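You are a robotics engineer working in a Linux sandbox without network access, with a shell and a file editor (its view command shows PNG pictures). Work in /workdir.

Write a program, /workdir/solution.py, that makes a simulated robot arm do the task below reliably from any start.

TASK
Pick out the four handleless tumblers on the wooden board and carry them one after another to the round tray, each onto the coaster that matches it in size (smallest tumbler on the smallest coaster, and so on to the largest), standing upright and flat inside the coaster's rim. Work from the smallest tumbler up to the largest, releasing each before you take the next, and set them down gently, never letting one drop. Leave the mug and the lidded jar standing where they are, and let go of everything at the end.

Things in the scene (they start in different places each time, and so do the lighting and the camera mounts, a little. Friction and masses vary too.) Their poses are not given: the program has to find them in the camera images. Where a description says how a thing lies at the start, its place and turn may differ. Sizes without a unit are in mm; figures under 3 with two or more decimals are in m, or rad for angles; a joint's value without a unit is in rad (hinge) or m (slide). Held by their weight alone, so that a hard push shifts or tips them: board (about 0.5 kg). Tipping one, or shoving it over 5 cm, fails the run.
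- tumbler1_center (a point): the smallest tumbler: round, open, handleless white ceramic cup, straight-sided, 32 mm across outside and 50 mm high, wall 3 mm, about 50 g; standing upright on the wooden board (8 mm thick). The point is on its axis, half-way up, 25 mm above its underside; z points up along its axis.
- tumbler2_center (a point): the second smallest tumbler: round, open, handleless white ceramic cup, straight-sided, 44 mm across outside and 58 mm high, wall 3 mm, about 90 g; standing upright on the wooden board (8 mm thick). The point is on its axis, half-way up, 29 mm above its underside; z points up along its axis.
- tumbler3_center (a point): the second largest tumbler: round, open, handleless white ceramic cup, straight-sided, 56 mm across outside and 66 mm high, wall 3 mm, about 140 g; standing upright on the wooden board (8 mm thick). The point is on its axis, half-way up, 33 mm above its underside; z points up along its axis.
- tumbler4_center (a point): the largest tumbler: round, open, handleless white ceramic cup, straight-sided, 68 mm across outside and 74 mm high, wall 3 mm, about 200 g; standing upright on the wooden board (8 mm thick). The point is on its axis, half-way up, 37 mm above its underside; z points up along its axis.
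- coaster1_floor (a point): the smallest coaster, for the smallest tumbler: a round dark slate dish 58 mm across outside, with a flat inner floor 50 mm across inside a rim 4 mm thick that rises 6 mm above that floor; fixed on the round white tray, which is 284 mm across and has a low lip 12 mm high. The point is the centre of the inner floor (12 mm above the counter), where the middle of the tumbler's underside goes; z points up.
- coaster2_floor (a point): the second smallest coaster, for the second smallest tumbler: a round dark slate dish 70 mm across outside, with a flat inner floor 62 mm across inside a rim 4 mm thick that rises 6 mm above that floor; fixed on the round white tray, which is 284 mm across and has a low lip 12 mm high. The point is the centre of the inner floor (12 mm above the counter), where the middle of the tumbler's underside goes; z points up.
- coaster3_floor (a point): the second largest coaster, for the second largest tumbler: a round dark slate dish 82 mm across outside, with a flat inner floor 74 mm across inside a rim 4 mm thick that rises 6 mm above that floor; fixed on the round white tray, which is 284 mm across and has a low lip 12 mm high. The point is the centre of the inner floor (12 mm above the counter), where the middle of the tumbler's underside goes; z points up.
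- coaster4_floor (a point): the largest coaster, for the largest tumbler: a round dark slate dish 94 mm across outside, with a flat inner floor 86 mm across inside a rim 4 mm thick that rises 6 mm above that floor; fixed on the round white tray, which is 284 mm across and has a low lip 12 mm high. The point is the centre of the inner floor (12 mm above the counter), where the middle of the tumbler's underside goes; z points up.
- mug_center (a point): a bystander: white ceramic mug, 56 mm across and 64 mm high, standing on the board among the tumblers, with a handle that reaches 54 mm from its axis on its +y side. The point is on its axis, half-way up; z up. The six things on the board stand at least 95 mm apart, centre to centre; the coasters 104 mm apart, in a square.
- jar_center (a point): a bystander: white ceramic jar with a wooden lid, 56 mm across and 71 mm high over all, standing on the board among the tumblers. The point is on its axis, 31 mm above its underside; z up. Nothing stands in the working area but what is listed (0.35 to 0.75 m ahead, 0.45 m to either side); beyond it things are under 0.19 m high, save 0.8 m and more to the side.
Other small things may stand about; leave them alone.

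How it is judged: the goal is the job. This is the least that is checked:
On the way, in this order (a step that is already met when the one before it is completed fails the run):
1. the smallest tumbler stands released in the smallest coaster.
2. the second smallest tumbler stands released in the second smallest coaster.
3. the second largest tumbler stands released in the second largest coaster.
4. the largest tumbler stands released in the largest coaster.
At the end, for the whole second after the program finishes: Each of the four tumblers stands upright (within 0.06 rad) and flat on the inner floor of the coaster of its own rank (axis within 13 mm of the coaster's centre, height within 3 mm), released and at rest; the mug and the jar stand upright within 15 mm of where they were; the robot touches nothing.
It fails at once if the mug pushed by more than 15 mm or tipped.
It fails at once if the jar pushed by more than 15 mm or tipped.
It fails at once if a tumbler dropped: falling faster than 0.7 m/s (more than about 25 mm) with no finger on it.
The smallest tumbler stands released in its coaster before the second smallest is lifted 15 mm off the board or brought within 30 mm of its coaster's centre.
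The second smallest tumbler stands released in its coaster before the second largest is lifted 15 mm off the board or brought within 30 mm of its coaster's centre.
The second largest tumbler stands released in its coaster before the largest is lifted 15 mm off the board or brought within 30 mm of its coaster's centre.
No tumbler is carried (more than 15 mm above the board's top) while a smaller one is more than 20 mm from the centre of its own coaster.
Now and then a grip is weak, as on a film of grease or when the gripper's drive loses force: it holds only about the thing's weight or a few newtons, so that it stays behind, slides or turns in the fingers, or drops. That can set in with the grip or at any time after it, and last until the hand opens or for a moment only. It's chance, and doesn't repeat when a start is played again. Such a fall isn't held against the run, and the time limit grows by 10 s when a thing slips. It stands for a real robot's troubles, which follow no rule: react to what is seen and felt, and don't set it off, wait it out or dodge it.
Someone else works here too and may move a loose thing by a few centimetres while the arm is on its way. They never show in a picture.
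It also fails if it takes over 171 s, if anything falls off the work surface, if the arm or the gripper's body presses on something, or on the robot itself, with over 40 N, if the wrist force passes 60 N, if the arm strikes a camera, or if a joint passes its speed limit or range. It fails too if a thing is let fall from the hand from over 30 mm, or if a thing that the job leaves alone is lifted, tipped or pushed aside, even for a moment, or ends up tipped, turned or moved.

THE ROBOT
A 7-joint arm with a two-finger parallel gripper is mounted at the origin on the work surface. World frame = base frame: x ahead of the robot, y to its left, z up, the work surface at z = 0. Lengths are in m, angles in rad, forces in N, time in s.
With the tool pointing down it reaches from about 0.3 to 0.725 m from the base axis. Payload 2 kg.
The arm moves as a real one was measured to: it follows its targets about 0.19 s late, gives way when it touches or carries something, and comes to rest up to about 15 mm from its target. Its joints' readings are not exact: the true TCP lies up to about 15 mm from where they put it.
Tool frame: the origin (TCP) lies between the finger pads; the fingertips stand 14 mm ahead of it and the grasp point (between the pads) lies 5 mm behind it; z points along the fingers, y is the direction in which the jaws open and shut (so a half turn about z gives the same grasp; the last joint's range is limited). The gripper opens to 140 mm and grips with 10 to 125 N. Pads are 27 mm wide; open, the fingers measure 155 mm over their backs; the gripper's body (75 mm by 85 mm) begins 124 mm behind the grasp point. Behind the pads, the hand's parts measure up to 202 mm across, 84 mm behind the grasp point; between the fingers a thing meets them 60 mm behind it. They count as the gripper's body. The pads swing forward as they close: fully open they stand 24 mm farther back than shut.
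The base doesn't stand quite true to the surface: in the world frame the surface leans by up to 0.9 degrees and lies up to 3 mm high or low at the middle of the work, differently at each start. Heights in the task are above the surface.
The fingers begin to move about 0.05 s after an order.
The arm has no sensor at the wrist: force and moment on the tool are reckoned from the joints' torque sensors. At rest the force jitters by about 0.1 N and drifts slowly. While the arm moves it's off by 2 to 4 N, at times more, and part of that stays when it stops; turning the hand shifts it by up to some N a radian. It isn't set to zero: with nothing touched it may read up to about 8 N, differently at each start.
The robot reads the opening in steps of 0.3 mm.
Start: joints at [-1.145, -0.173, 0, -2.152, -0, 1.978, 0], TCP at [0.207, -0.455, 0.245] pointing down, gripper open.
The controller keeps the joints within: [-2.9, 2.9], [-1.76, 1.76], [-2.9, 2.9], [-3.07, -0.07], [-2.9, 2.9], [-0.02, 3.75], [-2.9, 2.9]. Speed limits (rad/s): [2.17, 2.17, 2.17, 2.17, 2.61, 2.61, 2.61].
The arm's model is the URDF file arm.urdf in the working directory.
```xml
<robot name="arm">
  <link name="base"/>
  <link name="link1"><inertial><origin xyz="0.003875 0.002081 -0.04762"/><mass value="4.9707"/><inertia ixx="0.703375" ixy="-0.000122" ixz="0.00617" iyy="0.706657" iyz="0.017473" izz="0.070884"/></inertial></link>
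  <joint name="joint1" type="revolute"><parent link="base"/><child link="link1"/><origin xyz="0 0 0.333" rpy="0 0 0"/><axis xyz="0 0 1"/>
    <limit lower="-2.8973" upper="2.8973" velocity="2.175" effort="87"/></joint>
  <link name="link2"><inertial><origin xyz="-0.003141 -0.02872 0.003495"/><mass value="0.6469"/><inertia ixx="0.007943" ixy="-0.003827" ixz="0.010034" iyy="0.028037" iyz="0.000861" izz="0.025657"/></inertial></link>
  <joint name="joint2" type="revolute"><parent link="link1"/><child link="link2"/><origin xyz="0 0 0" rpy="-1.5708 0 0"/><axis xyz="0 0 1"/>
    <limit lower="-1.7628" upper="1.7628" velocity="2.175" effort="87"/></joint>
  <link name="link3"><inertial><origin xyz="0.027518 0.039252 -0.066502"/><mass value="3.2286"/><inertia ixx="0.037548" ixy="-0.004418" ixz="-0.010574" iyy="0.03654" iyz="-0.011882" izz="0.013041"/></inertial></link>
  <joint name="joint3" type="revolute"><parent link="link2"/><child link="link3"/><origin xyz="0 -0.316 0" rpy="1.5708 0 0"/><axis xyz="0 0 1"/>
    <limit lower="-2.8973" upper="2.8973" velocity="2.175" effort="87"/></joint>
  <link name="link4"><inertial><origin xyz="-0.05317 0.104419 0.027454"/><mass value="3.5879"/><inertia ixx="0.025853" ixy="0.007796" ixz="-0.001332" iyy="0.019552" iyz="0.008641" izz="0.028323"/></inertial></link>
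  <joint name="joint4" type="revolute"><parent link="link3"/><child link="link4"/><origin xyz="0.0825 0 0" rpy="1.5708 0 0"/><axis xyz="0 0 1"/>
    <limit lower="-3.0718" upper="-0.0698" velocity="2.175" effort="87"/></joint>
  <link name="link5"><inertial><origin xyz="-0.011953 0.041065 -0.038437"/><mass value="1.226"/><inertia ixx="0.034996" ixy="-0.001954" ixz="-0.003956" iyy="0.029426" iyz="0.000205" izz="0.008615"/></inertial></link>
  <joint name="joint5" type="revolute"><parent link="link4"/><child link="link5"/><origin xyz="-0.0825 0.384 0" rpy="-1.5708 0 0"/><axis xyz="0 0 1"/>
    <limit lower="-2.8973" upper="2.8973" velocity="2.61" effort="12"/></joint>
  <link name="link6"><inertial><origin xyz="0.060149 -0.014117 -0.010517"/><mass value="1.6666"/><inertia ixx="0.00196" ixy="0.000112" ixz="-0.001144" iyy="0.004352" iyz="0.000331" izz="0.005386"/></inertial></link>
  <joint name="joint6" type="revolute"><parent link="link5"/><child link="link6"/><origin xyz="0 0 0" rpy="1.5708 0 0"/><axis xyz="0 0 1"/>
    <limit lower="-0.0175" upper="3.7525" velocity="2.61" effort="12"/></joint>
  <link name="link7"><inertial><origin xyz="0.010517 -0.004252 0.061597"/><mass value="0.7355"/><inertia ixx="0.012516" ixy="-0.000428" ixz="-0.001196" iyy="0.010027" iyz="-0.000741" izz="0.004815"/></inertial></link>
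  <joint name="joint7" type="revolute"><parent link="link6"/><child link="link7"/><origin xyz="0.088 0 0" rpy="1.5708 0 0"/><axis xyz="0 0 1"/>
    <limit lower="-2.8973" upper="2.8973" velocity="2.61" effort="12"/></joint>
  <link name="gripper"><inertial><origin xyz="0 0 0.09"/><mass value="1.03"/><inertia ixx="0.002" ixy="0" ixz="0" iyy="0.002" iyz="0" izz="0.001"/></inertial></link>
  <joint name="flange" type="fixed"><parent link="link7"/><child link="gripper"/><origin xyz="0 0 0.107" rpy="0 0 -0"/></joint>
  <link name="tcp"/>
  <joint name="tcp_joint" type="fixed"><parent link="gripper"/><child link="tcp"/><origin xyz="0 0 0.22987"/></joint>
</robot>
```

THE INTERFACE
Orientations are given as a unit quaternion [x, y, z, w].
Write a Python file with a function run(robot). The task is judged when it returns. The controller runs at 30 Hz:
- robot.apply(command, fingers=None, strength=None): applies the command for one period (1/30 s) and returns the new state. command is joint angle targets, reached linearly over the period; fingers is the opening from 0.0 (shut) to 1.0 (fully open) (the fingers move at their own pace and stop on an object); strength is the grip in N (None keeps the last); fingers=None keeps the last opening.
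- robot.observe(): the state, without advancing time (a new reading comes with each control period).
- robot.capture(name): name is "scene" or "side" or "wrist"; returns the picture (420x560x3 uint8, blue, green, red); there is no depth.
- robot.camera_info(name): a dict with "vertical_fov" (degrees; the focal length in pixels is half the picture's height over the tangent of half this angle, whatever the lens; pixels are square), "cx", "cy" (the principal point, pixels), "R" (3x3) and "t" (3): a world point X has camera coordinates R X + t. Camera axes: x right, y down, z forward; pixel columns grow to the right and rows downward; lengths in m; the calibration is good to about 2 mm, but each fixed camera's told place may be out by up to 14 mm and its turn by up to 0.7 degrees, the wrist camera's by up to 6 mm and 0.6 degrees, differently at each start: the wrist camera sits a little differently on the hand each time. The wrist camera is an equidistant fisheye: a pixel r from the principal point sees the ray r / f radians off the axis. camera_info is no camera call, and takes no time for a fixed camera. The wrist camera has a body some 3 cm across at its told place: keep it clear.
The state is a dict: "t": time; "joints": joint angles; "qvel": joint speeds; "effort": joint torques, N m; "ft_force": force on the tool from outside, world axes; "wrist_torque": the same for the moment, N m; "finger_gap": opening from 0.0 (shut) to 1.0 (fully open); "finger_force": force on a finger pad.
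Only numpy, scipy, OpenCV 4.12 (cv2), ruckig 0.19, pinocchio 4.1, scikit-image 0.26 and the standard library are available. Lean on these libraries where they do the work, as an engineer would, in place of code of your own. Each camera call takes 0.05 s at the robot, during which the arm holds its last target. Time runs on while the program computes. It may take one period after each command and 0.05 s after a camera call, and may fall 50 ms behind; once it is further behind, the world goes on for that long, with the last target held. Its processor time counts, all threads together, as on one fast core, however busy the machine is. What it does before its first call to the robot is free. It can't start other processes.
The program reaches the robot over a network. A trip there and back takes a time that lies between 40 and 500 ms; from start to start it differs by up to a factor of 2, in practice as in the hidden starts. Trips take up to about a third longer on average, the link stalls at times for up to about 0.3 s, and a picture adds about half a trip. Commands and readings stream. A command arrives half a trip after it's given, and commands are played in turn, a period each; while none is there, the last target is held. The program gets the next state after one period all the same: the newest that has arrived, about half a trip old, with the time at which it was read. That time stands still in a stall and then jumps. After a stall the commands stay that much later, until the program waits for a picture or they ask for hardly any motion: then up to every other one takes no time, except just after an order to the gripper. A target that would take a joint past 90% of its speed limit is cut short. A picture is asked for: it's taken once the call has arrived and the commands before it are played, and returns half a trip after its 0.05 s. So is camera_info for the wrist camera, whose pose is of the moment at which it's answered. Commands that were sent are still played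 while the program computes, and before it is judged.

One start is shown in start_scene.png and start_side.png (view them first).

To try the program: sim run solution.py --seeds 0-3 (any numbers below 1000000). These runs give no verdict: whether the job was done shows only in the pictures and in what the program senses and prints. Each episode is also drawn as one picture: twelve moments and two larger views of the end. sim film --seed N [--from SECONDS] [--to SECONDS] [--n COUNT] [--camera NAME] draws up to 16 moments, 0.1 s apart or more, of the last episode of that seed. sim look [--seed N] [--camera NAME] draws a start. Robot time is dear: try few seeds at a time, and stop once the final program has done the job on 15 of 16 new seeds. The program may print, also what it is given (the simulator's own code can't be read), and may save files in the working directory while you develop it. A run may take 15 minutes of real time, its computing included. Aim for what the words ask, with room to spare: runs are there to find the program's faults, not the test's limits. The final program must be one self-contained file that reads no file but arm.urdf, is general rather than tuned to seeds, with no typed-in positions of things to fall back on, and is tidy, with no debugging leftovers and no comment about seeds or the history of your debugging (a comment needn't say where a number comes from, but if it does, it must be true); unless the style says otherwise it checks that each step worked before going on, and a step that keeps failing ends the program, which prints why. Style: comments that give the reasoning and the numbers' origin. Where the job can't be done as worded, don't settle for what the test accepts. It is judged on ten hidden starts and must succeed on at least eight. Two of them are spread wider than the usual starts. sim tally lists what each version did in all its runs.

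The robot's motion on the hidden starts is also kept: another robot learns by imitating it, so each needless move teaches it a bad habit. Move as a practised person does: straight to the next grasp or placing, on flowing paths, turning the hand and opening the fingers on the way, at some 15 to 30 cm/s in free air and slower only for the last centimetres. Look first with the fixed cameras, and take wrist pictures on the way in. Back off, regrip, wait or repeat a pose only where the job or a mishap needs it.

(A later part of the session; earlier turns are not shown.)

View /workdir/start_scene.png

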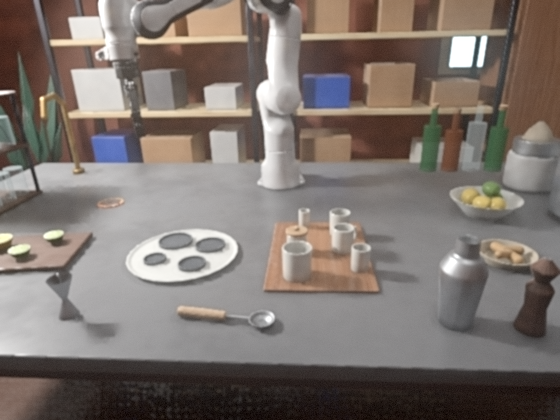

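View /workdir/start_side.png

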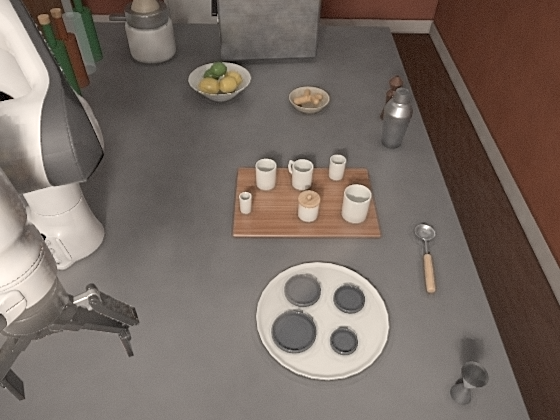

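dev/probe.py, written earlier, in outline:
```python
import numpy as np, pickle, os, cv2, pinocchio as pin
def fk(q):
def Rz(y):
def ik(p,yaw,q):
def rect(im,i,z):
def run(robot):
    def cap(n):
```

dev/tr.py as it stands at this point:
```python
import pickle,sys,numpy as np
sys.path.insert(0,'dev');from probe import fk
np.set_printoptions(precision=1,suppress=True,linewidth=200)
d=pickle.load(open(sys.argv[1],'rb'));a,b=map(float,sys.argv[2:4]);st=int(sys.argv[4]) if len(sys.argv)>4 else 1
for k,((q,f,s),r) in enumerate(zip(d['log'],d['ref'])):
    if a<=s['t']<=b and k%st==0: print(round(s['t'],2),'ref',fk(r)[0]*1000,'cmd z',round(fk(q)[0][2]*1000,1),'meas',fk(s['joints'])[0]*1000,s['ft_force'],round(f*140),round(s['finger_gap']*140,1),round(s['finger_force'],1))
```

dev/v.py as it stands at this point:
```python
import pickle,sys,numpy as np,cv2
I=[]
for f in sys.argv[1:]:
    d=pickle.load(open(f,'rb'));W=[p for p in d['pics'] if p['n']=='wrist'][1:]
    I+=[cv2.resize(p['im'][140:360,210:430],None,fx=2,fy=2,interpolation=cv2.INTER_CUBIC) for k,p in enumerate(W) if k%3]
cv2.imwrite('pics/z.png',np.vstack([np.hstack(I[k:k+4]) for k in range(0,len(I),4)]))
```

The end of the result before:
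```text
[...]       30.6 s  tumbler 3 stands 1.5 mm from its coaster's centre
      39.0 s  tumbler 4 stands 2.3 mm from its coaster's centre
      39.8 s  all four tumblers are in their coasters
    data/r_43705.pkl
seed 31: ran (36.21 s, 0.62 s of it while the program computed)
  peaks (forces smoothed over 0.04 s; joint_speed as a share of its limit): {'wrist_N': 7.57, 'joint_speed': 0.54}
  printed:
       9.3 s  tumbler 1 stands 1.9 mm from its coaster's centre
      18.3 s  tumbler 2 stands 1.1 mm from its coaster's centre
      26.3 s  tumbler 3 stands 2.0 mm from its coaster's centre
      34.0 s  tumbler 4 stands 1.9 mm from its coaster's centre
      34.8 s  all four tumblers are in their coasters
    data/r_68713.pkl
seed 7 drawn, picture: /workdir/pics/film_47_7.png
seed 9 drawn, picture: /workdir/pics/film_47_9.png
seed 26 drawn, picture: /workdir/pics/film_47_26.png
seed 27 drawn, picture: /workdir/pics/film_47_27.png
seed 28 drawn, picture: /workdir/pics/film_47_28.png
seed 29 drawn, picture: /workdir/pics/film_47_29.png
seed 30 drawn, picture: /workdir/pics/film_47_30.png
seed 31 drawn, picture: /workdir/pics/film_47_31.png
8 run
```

```bash
cd /workdir; cat > dev/ends.py <<'E'
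import sys,cv2,numpy as np
I=[]
for f in sys.argv[1:]:
    im=cv2.imread(f)[675:,600:][70:,170:500].copy();im=cv2.resize(im,None,fx=1.4,fy=1.4,interpolation=cv2.INTER_CUBIC);cv2.putText(im,f.split('_')[-1][:-4],(5,25),0,.8,(0,255,255),2);I.append(im)
while len(I)%4:I.append(I[0]*0)
cv2.imwrite('pics/ends.png',np.vstack([np.hstack(I[k:k+4]) for k in range(0,len(I),4)]))
E
python dev/ends.py pics/film_47_*.png
cat > dev/mo.py <<'E'
import pickle,sys,numpy as np,cv2
sys.path.insert(0,'dev');from probe import fk
I=[]
for f in sys.argv[1:]:
    d=pickle.load(open(f,'rb'));S=[l[2] for l in d['log']]+[p['b'] for p in d['pics']];S=list({s['t']:s for s in S}.values());S.sort(key=lambda s:s['t'])
    t=np.array([s['t'] for s in S]);F=[fk(s['joints']) for s in S];P=np.array([x[0] for x in F]);yaw=np.unwrap([np.arctan2(x[1][1,0],x[1][0,0]) for x in F])
    v=np.linalg.norm(np.gradient(P,t,axis=0),axis=1);im=np.full((400,1900,3),255,'u1')
    for k in range(5):cv2.line(im,(0,390-k*90),(1500,390-k*90),(210,210,210))
    for y,c in((v*900,(0,0,0)),(P[:,2]*1500,(255,0,0)),(yaw*50+200,(0,160,0)),(np.array([s['finger_gap'] for s in S])*200,(0,0,255))):
        cv2.polylines(im,[np.c_[t*35,390-y].astype('i4')],False,c,1,cv2.LINE_AA)
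    cv2.polylines(im,[np.c_[1700+P[:,1]*480,200-P[:,2]*700].astype('i4')],False,(255,0,0),1,cv2.LINE_AA)
    cv2.polylines(im,[np.c_[1700+P[:,1]*480,100+P[:,0]*420].astype('i4')],False,(0,0,0),1,cv2.LINE_AA)
    I.append(im);print(f,'still share',np.gradient(t)[v<.01].sum()/t[-1],'turn',abs(np.diff(yaw)).sum(),'tilt',np.degrees(np.arccos(-np.array([x[1][2,2] for x in F]).max())))
cv2.imwrite('pics/z.png',np.vstack(I))
E
python dev/mo.py data/r_{29440,77982,24925}.pkl
```

View /workdir/pics/ends.png

View /workdir/pics/z.png

```text
data/r_29440.pkl still share 0.281645546586699 turn 2.1678721013749387 tilt 0.43357841716860285
data/r_77982.pkl still share 0.26028063367652254 turn 2.1927917187026855 tilt 0.6722694380006574
data/r_24925.pkl still share 0.27547232280888356 turn 2.29498394205203 tilt 0.5413740067082884
```

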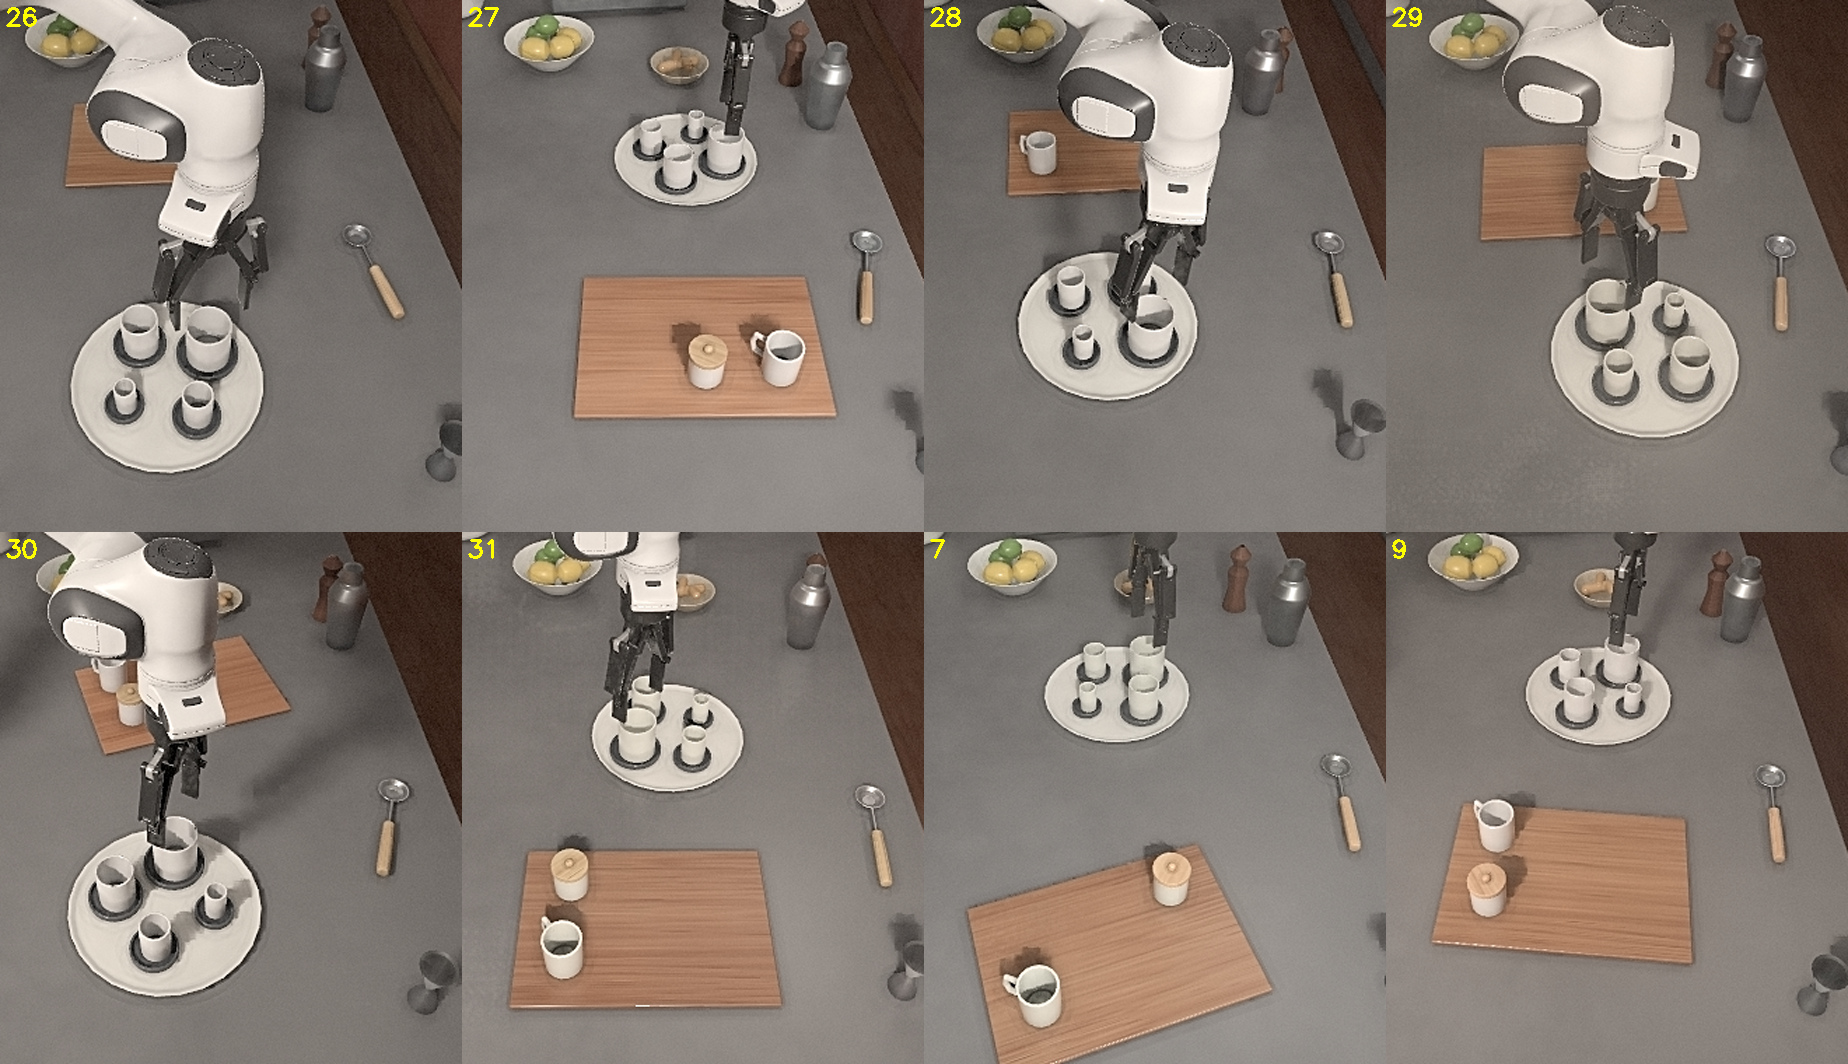

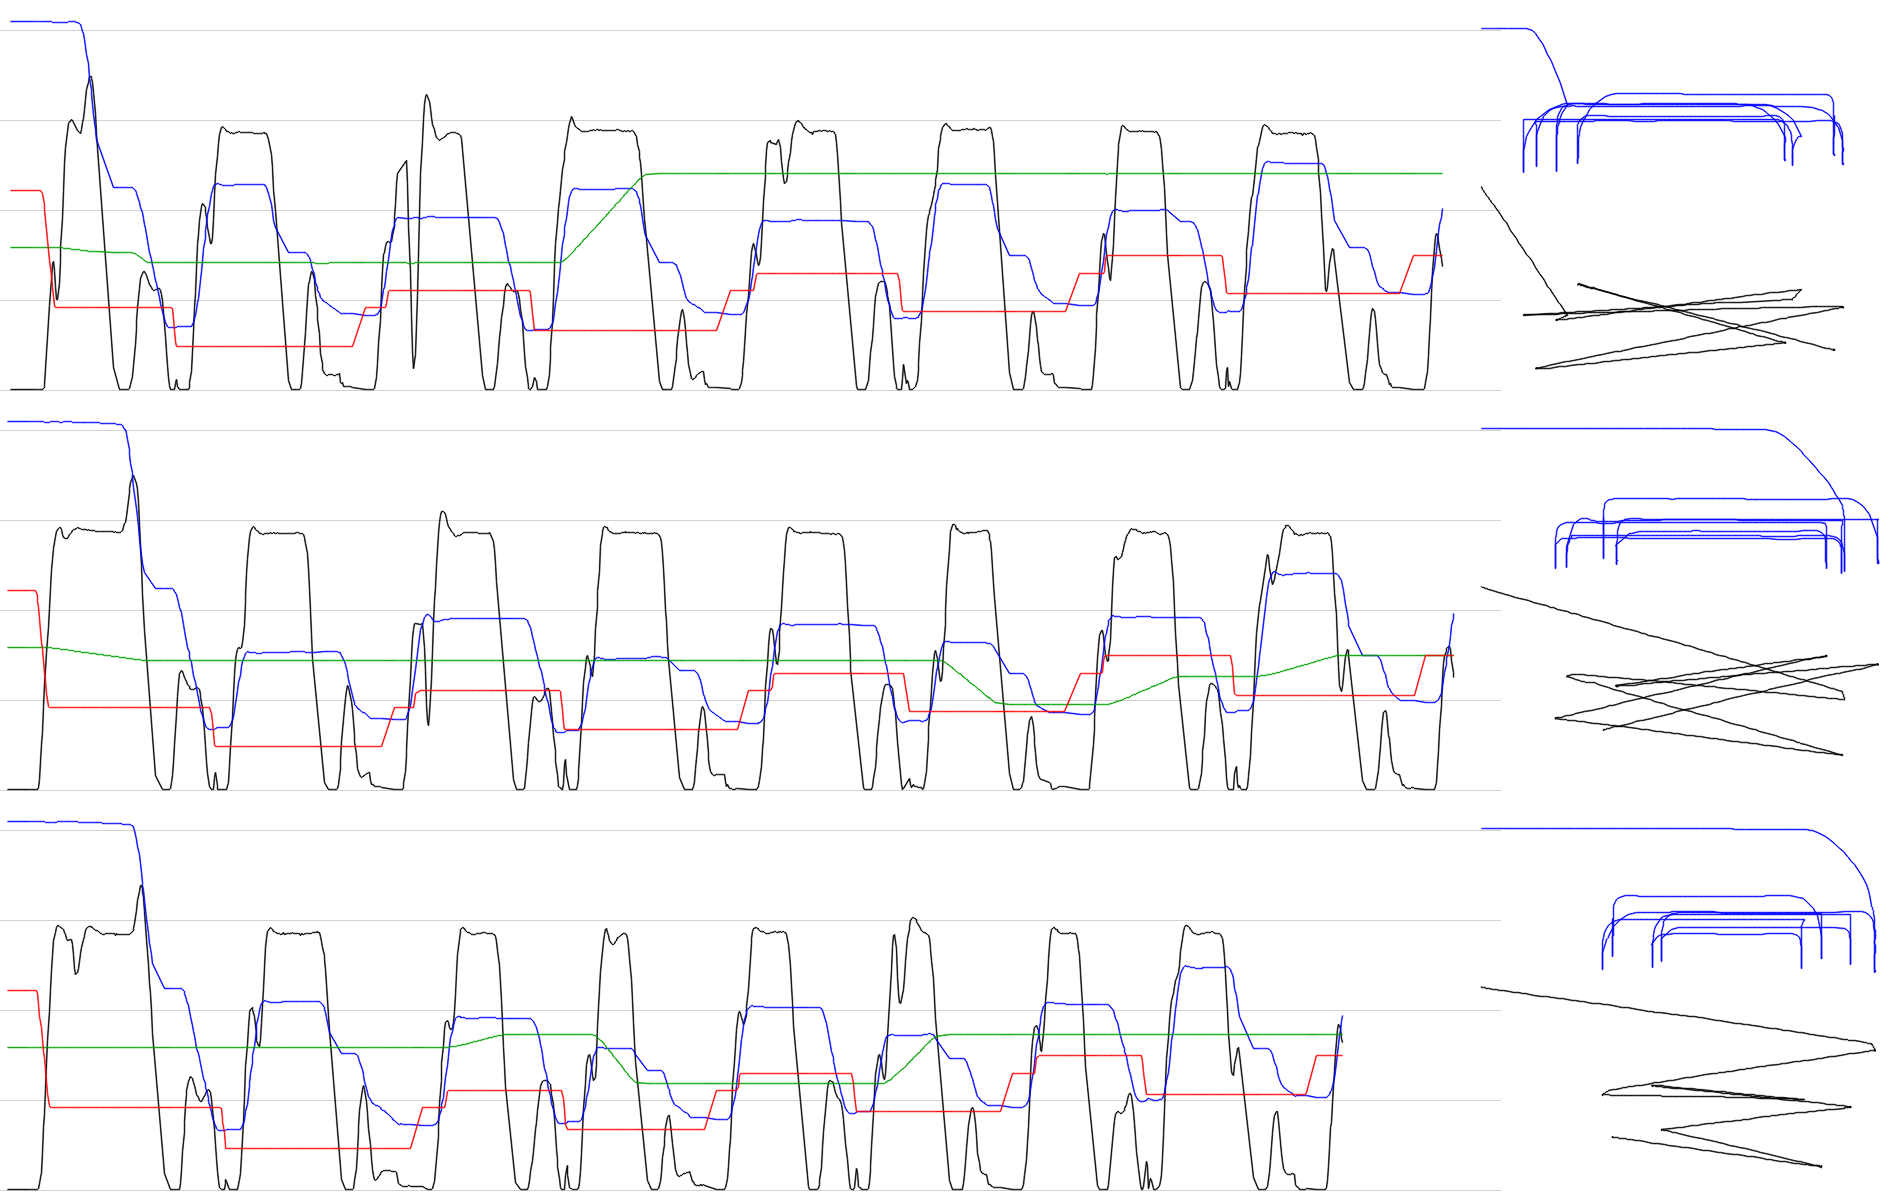

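```bash
cd /workdir; python - <<'E'
s=open('dev/rec.py').read()
s=s.replace("    #HOOK","""    tr=mod.Job.transfer;ap=R.apply;R.weak=0;rng=np.random.default_rng()
    def t2(self,rank):
        if rank==0:R.weak=1
        if rank==1:self.tumblers[1].base=self.tumblers[1].base+.07*mod.unit(rng.uniform(0,6.3));print('   t2 shifted')
        if rank==2:
            a,b=self.tumblers[2],self.mug;a.base,b.base=b.base,a.base;a.handle_votes[:]=0;b.handle_votes[:]=0;print('   swapped')
        if rank==3:
            old=mod.locate_held
            def bad(*a):
                mod.locate_held=old;r=old(*a);print('   misaimed');return r[0]+.014*mod.unit(rng.uniform(0,6.3)),r[1],r[2]
            mod.locate_held=bad
        tr(self,rank)
    mod.Job.transfer=t2
    def ap2(q,f=None,st=None):
        x=dict(ap(q,f,st))
        if R.weak and x['finger_force']>30:
            R.weak+=1
            if R.weak>9:x['finger_force']=12.
        if R.weak>9 and f>0:R.weak=0
        return x
    R.apply=ap2""").replace("data/r_","data/f_")
open('dev/fault.py','w').write(s)
E
sim run dev/fault.py --seeds 32-35
```

```text
seed 32: ran (55.68 s, 1.01 s of it while the program computed)
  peaks (forces smoothed over 0.04 s; joint_speed as a share of its limit): {'wrist_N': 7.95, 'joint_speed': 0.62}
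  printed:
       5.5 s  the grip on tumbler 1 has gone weak; putting it back to grip it anew
       7.4 s  the grip on tumbler 1 has gone weak; putting it back to grip it anew
      14.7 s  tumbler 1 stands 2.2 mm from its coaster's centre
       t2 shifted
       moved False tumbler 2 [-69.   2.   3.] True
      26.1 s  tumbler 2 stands 3.3 mm from its coaster's centre
       swapped
      38.1 s  tumbler 3 stands 2.5 mm from its coaster's centre
       misaimed
      48.0 s  tumbler 4 does not stand flat in its coaster
       fallen search from [0.511 0.395 0.018] -> (array([0.513, 0.394, 0.019]), np.float64(8.1))
       held tumbler 4 [ 3.2 -0.  -0.1] [-3. -0.] 0.46
      53.4 s  tumbler 4 stands 7.9 mm from its coaster's centre
      54.2 s  all four tumblers are in their coasters
    data/f_24620.pkl
seed 33: ran (57.37 s, 0.97 s of it while the program computed)
  peaks (forces smoothed over 0.04 s; joint_speed as a share of its limit): {'wrist_N': 7.2, 'joint_speed': 0.53}
  printed:
       6.0 s  the grip on tumbler 1 has gone weak; putting it back to grip it anew
       7.9 s  the grip on tumbler 1 has gone weak; putting it back to grip it anew
      14.0 s  tumbler 1 stands 1.4 mm from its coaster's centre
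       t2 shifted
       moved False tumbler 2 [-48. -52.  -1.] True
      19.9 s  the grip on tumbler 2 has gone weak; putting it back to grip it anew
      26.9 s  tumbler 2 stands 0.4 mm from its coaster's centre
       swapped
      38.7 s  tumbler 3 stands 2.7 mm from its coaster's centre
       misaimed
      48.7 s  tumbler 4 does not stand flat in its coaster
       fallen search from [0.676 0.245 0.013] -> (array([0.673, 0.245, 0.02 ]), np.float64(5.4))
       held tumbler 4 [ 2.1 -0.5  6.4] [-8. -0.] 0.87
      55.0 s  tumbler 4 stands 1.8 mm from its coaster's centre
      55.8 s  all four tumblers are in their coasters
    data/f_57426.pkl
seed 34: ran (54.89 s, 0.99 s of it while the program computed)
  peaks (forces smoothed over 0.04 s; joint_speed as a share of its limit): {'wrist_N': 8.3, 'joint_speed': 0.58}
  printed:
       6.6 s  the grip on tumbler 1 has gone weak; putting it back to grip it anew
       8.5 s  the grip on tumbler 1 has gone weak; putting it back to grip it anew
      14.5 s  tumbler 1 stands 1.5 mm from its coaster's centre
       t2 shifted
       moved False tumbler 2 [64. 35. -2.] True
       moved False tumbler 3 [28.  4. -0.] True
      25.4 s  tumbler 2 stands 2.2 mm from its coaster's centre
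       swapped
       moved False tumbler 3 [-27.  -1.   1.] True
      36.4 s  tumbler 3 stands 1.9 mm from its coaster's centre
       misaimed
      44.0 s  tumbler 4 does not stand flat in its coaster
       fallen search from [ 0.449 -0.132  0.013] -> (array([ 0.451, -0.124,  0.02 ]), np.float64(7.8))
      47.3 s  the grip on tumbler 4 has gone weak; putting it back to grip it anew
       held tumbler 4 [-0.4  0.2  6.7] [-6. -0.] 0.8
      52.6 s  tumbler 4 stands 3.1 mm from its coaster's centre
      53.4 s  all four tumblers are in their coasters
    data/f_90007.pkl
seed 35: ran (51.19 s, 1.08 s of it while the program computed)
  peaks (forces smoothed over 0.04 s; joint_speed as a share of its limit): {'wrist_N': 7.6, 'joint_speed': 0.46}
  printed:
       5.0 s  the grip on tumbler 1 has gone weak; putting it back to grip it anew
       5.1 s  tumbler 1 slipped out of the fingers
       fallen search from [ 0.461 -0.246  0.004] -> (array([ 0.464, -0.242, -0.003]), np.float64(0.8))
       8.1 s  no firm grip on tumbler 1
       fallen search from [ 0.463 -0.241  0.002] -> (array([ 0.465, -0.242, -0.005]), np.float64(0.9))
      15.4 s  tumbler 1 stands 0.3 mm from its coaster's centre
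       t2 shifted
       moved False tumbler 2 [ -5. -73.   1.] True
      25.3 s  tumbler 2 stands 2.7 mm from its coaster's centre
       swapped
      35.8 s  tumbler 3 stands 2.8 mm from its coaster's centre
       misaimed
      43.9 s  tumbler 4 does not stand flat in its coaster
       fallen search from [0.448 0.105 0.018] -> (array([0.45 , 0.105, 0.018]), np.float64(3.8))
      48.9 s  tumbler 4 stands 1.0 mm from its coaster's centre
      49.8 s  all four tumblers are in their coasters
    data/f_30591.pkl
seed 32 drawn, picture: /workdir/pics/film_51_32.png
seed 33 drawn, picture: /workdir/pics/film_51_33.png
seed 34 drawn, picture: /workdir/pics/film_51_34.png
seed 35 drawn, picture: /workdir/pics/film_51_35.png
4 run
```

```bash
cd /workdir; python - <<'E'
import pickle,cv2,numpy as np,sys
sys.path.insert(0,'dev');from probe import fk
d=pickle.load(open('data/f_90007.pkl','rb'))
I=[p['im'] for p in d['pics'][2:] if p['b']['finger_force']<1 and fk(p['b']['joints'])[0][2]>.1][:6]
cv2.imwrite('pics/w0.png',np.vstack([np.hstack(I[:3]),np.hstack(I[3:])]))
E
python dev/tr.py data/f_57426.pkl 19 23 3;python dev/tr.py data/f_30591.pkl 4.3 8.8 3
```

View /workdir/pics/w0.png

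```text
19.06 ref [ 420.5 -288.5   41.4] cmd z 42.7 meas [ 420.9 -288.4   41.9] [ 0.1 -1.2  2.1] 0 70.0 0.0
19.16 ref [ 420.5 -288.5   41.4] cmd z 43.9 meas [ 420.9 -288.4   41.7] [-0.2 -1.3  2.8] 0 67.7 0.0
19.26 ref [ 420.5 -288.5   41.4] cmd z 44.1 meas [ 420.9 -288.4   41.7] [0.1 0.1 3.4] 0 43.6 1.9
19.34 ref [ 420.5 -288.5   41.7] cmd z 56.4 meas [ 421.3 -288.7   42.2] [-1.  -1.   0.9] 0 41.9 39.4
19.45 ref [ 420.5 -288.5   46. ] cmd z 75.6 meas [ 421.2 -288.6   42.2] [-0.8 -1.1  1.1] 0 41.9 39.4
19.56 ref [ 420.5 -288.5   57.9] cmd z 95.7 meas [ 421.2 -288.6   42.2] [-0.7 -0.6  0.7] 0 42.2 19.0
19.66 ref [ 420.5 -288.5   74.4] cmd z 95.2 meas [ 421.3 -288.7   42.8] [-0.8 -0.3 -0.2] 0 42.2 16.0
19.76 ref [ 420.5 -288.5   86.3] cmd z 98.5 meas [ 420.8 -288.3   48.4] [ 0.6 -0.  -2.2] 0 42.2 15.9
19.86 ref [ 420.5 -288.5   92.3] cmd z 97.1 meas [ 420.6 -288.2   62.2] [ 0.1 -0.4 -1.5] 0 42.2 15.9
19.93 ref [ 420.5 -288.5   93. ] cmd z 94.2 meas [ 420.9 -288.4   74.5] [ 0.3  0.1 -0.1] 0 42.2 15.9
20.05 ref [ 420.5 -288.5   91.2] cmd z 80.1 meas [ 421.3 -288.7   88.5] [-0.8  0.3  0.3] 0 42.2 15.9
20.12 ref [ 420.5 -288.5   85.1] cmd z 67.9 meas [ 421.5 -288.8   93. ] [-1.  -0.3 -0.7] 0 42.2 15.9
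20.24 ref [ 420.5 -288.5   74.8] cmd z 58.2 meas [ 421.5 -288.8   94.1] [-1.  -0.9 -2.3] 0 42.2 15.9
20.35 ref [ 420.5 -288.5   63.3] cmd z 51.1 meas [ 421.3 -288.6   92.7] [-1.  -1.2 -0. ] 0 42.2 15.9
20.43 ref [ 420.5 -288.5   53.9] cmd z 50.1 meas [ 421.3 -288.7   88.4] [-0.9 -1.4  2.4] 0 42.2 15.9
20.52 ref [ 420.5 -288.5   48.9] cmd z 48.5 meas [ 421.3 -288.7   79.4] [-1.9 -1.2  2.9] 0 42.2 15.9
20.65 ref [ 420.5 -288.5   46.7] cmd z 43.7 meas [ 421.1 -288.5   63.5] [-0.5 -3.   2.8] 0 42.2 15.9
20.74 ref [ 420.5 -288.5   44.7] cmd z 41.7 meas [ 420.9 -288.4   54.5] [-1.3 -2.4  0.9] 0 42.2 15.9
20.82 ref [ 420.5 -288.5   42.7] cmd z 39.7 meas [ 420.9 -288.4   50. ] [-1.  -1.7  1.2] 0 42.2 15.9
20.95 ref [ 420.5 -288.5   40.7] cmd z 43.2 meas [ 421.1 -288.5   46.9] [-1.2 -0.9  2.1] 0 42.2 15.9
21.05 ref [ 420.5 -288.5   40.7] cmd z 42.5 meas [ 421.4 -288.7   45.4] [-0.9 -0.5  2.1] 70 42.2 15.9
21.14 ref [ 420.5 -288.5   40.7] cmd z 42.6 meas [ 421.5 -288.8   43.8] [-0.2 -0.5  2.8] 70 42.2 15.9
21.23 ref [ 420.5 -288.5   40.7] cmd z 43.4 meas [ 421.6 -288.9   42.2] [-0.2 -0.9  1.7] 0 42.2 15.9
21.35 ref [ 420.5 -288.5   40.7] cmd z 43.4 meas [ 421.6 -288.9   41.9] [-0.1 -0.4  2.5] 0 62.4 0.0
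21.45 ref [ 420.5 -288.5   40.7] cmd z 43.5 meas [ 421.6 -288.9   41.9] [-0.2 -0.9  2.7] 0 70.0 0.0
21.52 ref [ 420.5 -288.5   40.7] cmd z 41.6 meas [ 421.6 -288.9   41.9] [-0.1 -0.9  2.4] 0 66.0 0.0
21.63 ref [ 420.5 -288.5   40.7] cmd z 41.5 meas [ 421.8 -289.    42.2] [ 2.1 -0.   2.4] 0 41.6 39.5
21.75 ref [ 420.5 -288.5   41.6] cmd z 60.2 meas [ 421.5 -288.8   42.1] [ 0.3 -0.7  3.7] 0 41.6 39.8
21.86 ref [ 420.5 -288.5   47.7] cmd z 79.0 meas [ 421.4 -288.8   42.1] [ 0.7 -0.8  3.6] 0 41.6 39.7
21.91 ref [ 420.5 -288.5   61.2] cmd z 97.9 meas [ 421.4 -288.8   42.1] [ 0.6 -0.7  3.7] 0 41.6 39.7
22.06 ref [ 420.5 -288.5   79.7] cmd z 113.1 meas [ 421.6 -288.9   43. ] [ 1.  -1.5  0.3] 0 41.6 39.6
22.15 ref [ 420.5 -288.5   99. ] cmd z 130.7 meas [ 421.  -288.4   48.1] [-0.2 -1.9 -2.7] 0 41.6 39.6
22.26 ref [ 420.6 -288.3  117.5] cmd z 140.1 meas [ 420.6 -288.2   62.7] [-1.3 -1.2 -2.4] 0 41.6 39.6
22.36 ref [ 422.4 -285.3  130.9] cmd z 142.6 meas [ 420.9 -288.4   81.9] [ 0.  -1.9 -1.1] 0 41.6 39.6
22.44 ref [ 427.7 -276.1  137. ] cmd z 141.8 meas [ 421.1 -288.5   98.6] [-0.6 -3.1 -0.2] 0 41.6 39.6
22.53 ref [ 436.9 -260.2  137.9] cmd z 143.0 meas [ 421.1 -288.5  116.1] [ 0.2 -2.7  0.4] 0 41.6 39.6
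22.65 ref [ 449.7 -238.3  137.9] cmd z 140.6 meas [ 423.2 -285.1  132.3] [ 0.8 -3.5  1.9] 0 41.6 39.6
22.75 ref [ 464.  -213.7  137.9] cmd z 140.0 meas [ 429.1 -275.2  138.1] [-1.8 -4.3  2.9] 0 41.6 39.6
22.85 ref [ 478.4 -188.9  137.9] cmd z 139.7 meas [ 439.1 -258.4  138.8] [-0.1 -3.   3. ] 0 41.6 39.6
22.95 ref [ 492.8 -164.2  137.9] cmd z 139.3 meas [ 451.8 -235.5  138.8] [ 0.4 -4.2 -0. ] 0 41.6 39.6
4.35 ref [ 458.2 -251.3   39.9] cmd z 47.0 meas [ 458.8 -251.    40.9] [0.2 0.4 0.9] 0 30.7 39.2
4.43 ref [ 458.2 -251.3   41.9] cmd z 64.5 meas [ 458.8 -251.    40.9] [0.2 0.4 0.7] 0 30.7 39.1
4.53 ref [ 458.2 -251.3   50.2] cmd z 81.0 meas [ 458.8 -251.    40.9] [-0.2  0.4  0. ] 0 30.7 39.1
4.65 ref [ 458.4 -250.6   64.1] cmd z 86.4 meas [ 458.8 -251.    40.9] [-0.4  0.6  0.4] 0 32.3 4.3
4.74 ref [ 459.4 -246.7   76.1] cmd z 88.8 meas [ 458.9 -251.1   41.6] [-0.5 -0.1 -1.3] 0 32.3 4.0
4.85 ref [ 460.6 -242.1   82.8] cmd z 88.9 meas [ 458.6 -250.9   48.4] [-0.9 -0.5 -3.3] 0 30.4 3.2
4.95 ref [ 461.2 -239.7   85. ] cmd z 87.9 meas [ 458.7 -250.6   61.7] [ 0.6 -0.3 -2. ] 0 30.4 2.8
5.05 ref [ 461.1 -239.9   84.7] cmd z 80.3 meas [ 459.9 -247.8   75. ] [-0.3 -1.1 -0.8] 0 27.7 0.3
5.14 ref [ 460.4 -242.8   81.7] cmd z 72.0 meas [ 461.5 -243.4   82.6] [-0.3  0.9 -0.3] 0 0.3 0.0
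5.22 ref [ 459.5 -246.4   76.7] cmd z 70.8 meas [ 462.7 -240.2   85.8] [ 0.5  1.2 -0.8] 0 0.0 0.0
5.32 ref [ 459.  -248.4   72.7] cmd z 72.1 meas [ 463.3 -239.3   86.4] [ 0.3  0.7 -1.1] 0 0.0 0.0
5.44 ref [ 458.9 -248.8   71.7] cmd z 73.3 meas [ 462.3 -241.1   85. ] [-0.1  2.5  0.8] 0 0.0 0.0
5.55 ref [ 459.2 -248.3   72.6] cmd z 89.5 meas [ 461.3 -245.6   80.1] [-0.4  2.   1.9] 0 0.0 0.0
5.65 ref [ 460.2 -246.7   78.7] cmd z 105.8 meas [ 460.4 -248.4   75.4] [-0.5  1.1  1.7] 0 0.0 0.0
5.74 ref [ 460.5 -246.3   90.6] cmd z 115.2 meas [ 461.1 -250.    74.8] [-1.5  1.6  1.8] 58 0.0 0.2
5.85 ref [ 460.5 -246.3  103.5] cmd z 118.7 meas [ 461.1 -249.7   74.9] [-1.3  1.4  1.2] 58 -0.0 0.0
5.94 ref [ 460.5 -246.3  111.9] cmd z 116.3 meas [ 460.7 -247.7   77.7] [-1.3  1.2 -1. ] 58 -0.0 0.0
6.05 ref [ 460.5 -246.3  114. ] cmd z 117.2 meas [ 460.7 -245.8   88.2] [-0.7  1.6 -2.4] 58 16.2 0.0
6.59 ref [ 460.5 -246.2  114. ] cmd z 114.1 meas [ 461.6 -246.1  114.2] [ 0.1 -0.5 -1.4] 58 58.1 0.0
6.69 ref [ 461.1 -244.7  112.2] cmd z 99.5 meas [ 461.6 -246.1  114.2] [ 0.  -0.5 -1.5] 58 58.1 0.0
6.78 ref [ 462.3 -241.9  105.9] cmd z 86.9 meas [ 461.6 -246.1  114.2] [ 0.  -0.5 -1.5] 58 58.1 0.0
6.89 ref [ 462.6 -241.1   95.3] cmd z 77.3 meas [ 461.8 -244.3  112.2] [-0.1 -0.8  0.9] 58 58.1 0.0
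6.98 ref [ 462.6 -241.1   83.6] cmd z 66.5 meas [ 463.  -241.8  105.8] [-1.2  1.9  1.3] 58 58.1 0.0
7.07 ref [ 462.6 -241.1   71.9] cmd z 54.6 meas [ 463.3 -240.7   96.9] [-0.7  0.6  2.1] 58 58.1 0.0
7.19 ref [ 462.6 -241.1   60.1] cmd z 43.1 meas [ 463.1 -240.6   82.2] [1.  0.6 1.2] 58 58.1 0.0
7.27 ref [ 462.6 -241.1   48.8] cmd z 38.5 meas [ 463.2 -240.6   73.7] [0.9 0.6 1.1] 58 58.1 0.0
7.39 ref [ 462.6 -241.1   40.9] cmd z 38.2 meas [ 463.3 -240.7   59.4] [ 2.5 -0.1  1.3] 58 58.1 0.0
7.48 ref [ 462.6 -241.1   37.7] cmd z 38.6 meas [ 463.4 -240.7   49.4] [ 1.8  0.2 -0.3] 58 58.1 0.0
7.59 ref [ 462.6 -241.1   37.5] cmd z 39.5 meas [ 463.2 -240.6   40.8] [ 1.5  0.  -1.7] 58 58.1 0.0
7.69 ref [ 462.6 -241.1   37.5] cmd z 39.9 meas [ 463.2 -240.6   37.8] [ 0.9  0.  -0.7] 0 58.1 0.0
7.78 ref [ 462.6 -241.1   37.5] cmd z 40.5 meas [ 463.2 -240.6   37.7] [ 0.9  0.5 -0. ] 0 55.8 0.0
7.88 ref [ 462.6 -241.1   37.5] cmd z 40.6 meas [ 463.2 -240.6   37.7] [1.1 1.  0.2] 0 31.3 0.7
7.98 ref [ 462.6 -241.1   37.5] cmd z 40.0 meas [ 463.4 -240.7   38. ] [ 0.6  0.4 -2.1] 0 29.0 39.2
8.07 ref [ 462.6 -241.1   37.5] cmd z 39.2 meas [ 463.4 -240.7   38. ] [ 0.5  0.5 -2.2] 0 29.0 39.2
8.19 ref [ 462.6 -241.1   37.5] cmd z 39.1 meas [ 463.4 -240.7   38. ] [ 0.2  0.4 -2.4] 58 29.0 39.2
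8.29 ref [ 462.6 -241.1   37.5] cmd z 39.1 meas [ 463.4 -240.7   38. ] [ 0.2  0.6 -2.5] 58 29.0 39.2
8.39 ref [ 462.6 -241.1   37.5] cmd z 44.8 meas [ 463.4 -240.7   38. ] [ 0.   0.7 -1.9] 58 47.2 0.0
8.49 ref [ 462.6 -241.1   39.9] cmd z 63.6 meas [ 463.4 -240.7   38. ] [ 0.1  0.5 -1.8] 58 58.1 0.0
8.59 ref [ 462.6 -241.1   49.2] cmd z 83.5 meas [ 463.4 -240.7   38. ] [ 0.2  0.6 -1.7] 58 58.1 0.0
8.68 ref [ 462.6 -241.1   65.9] cmd z 100.8 meas [ 463.5 -240.7   39.2] [ 0.2  1.  -4. ] 58 58.1 0.0
8.78 ref [ 462.6 -241.1   85.6] cmd z 112.3 meas [ 463.  -240.5   45.8] [-0.   1.2 -5.4] 58 58.1 0.0
```

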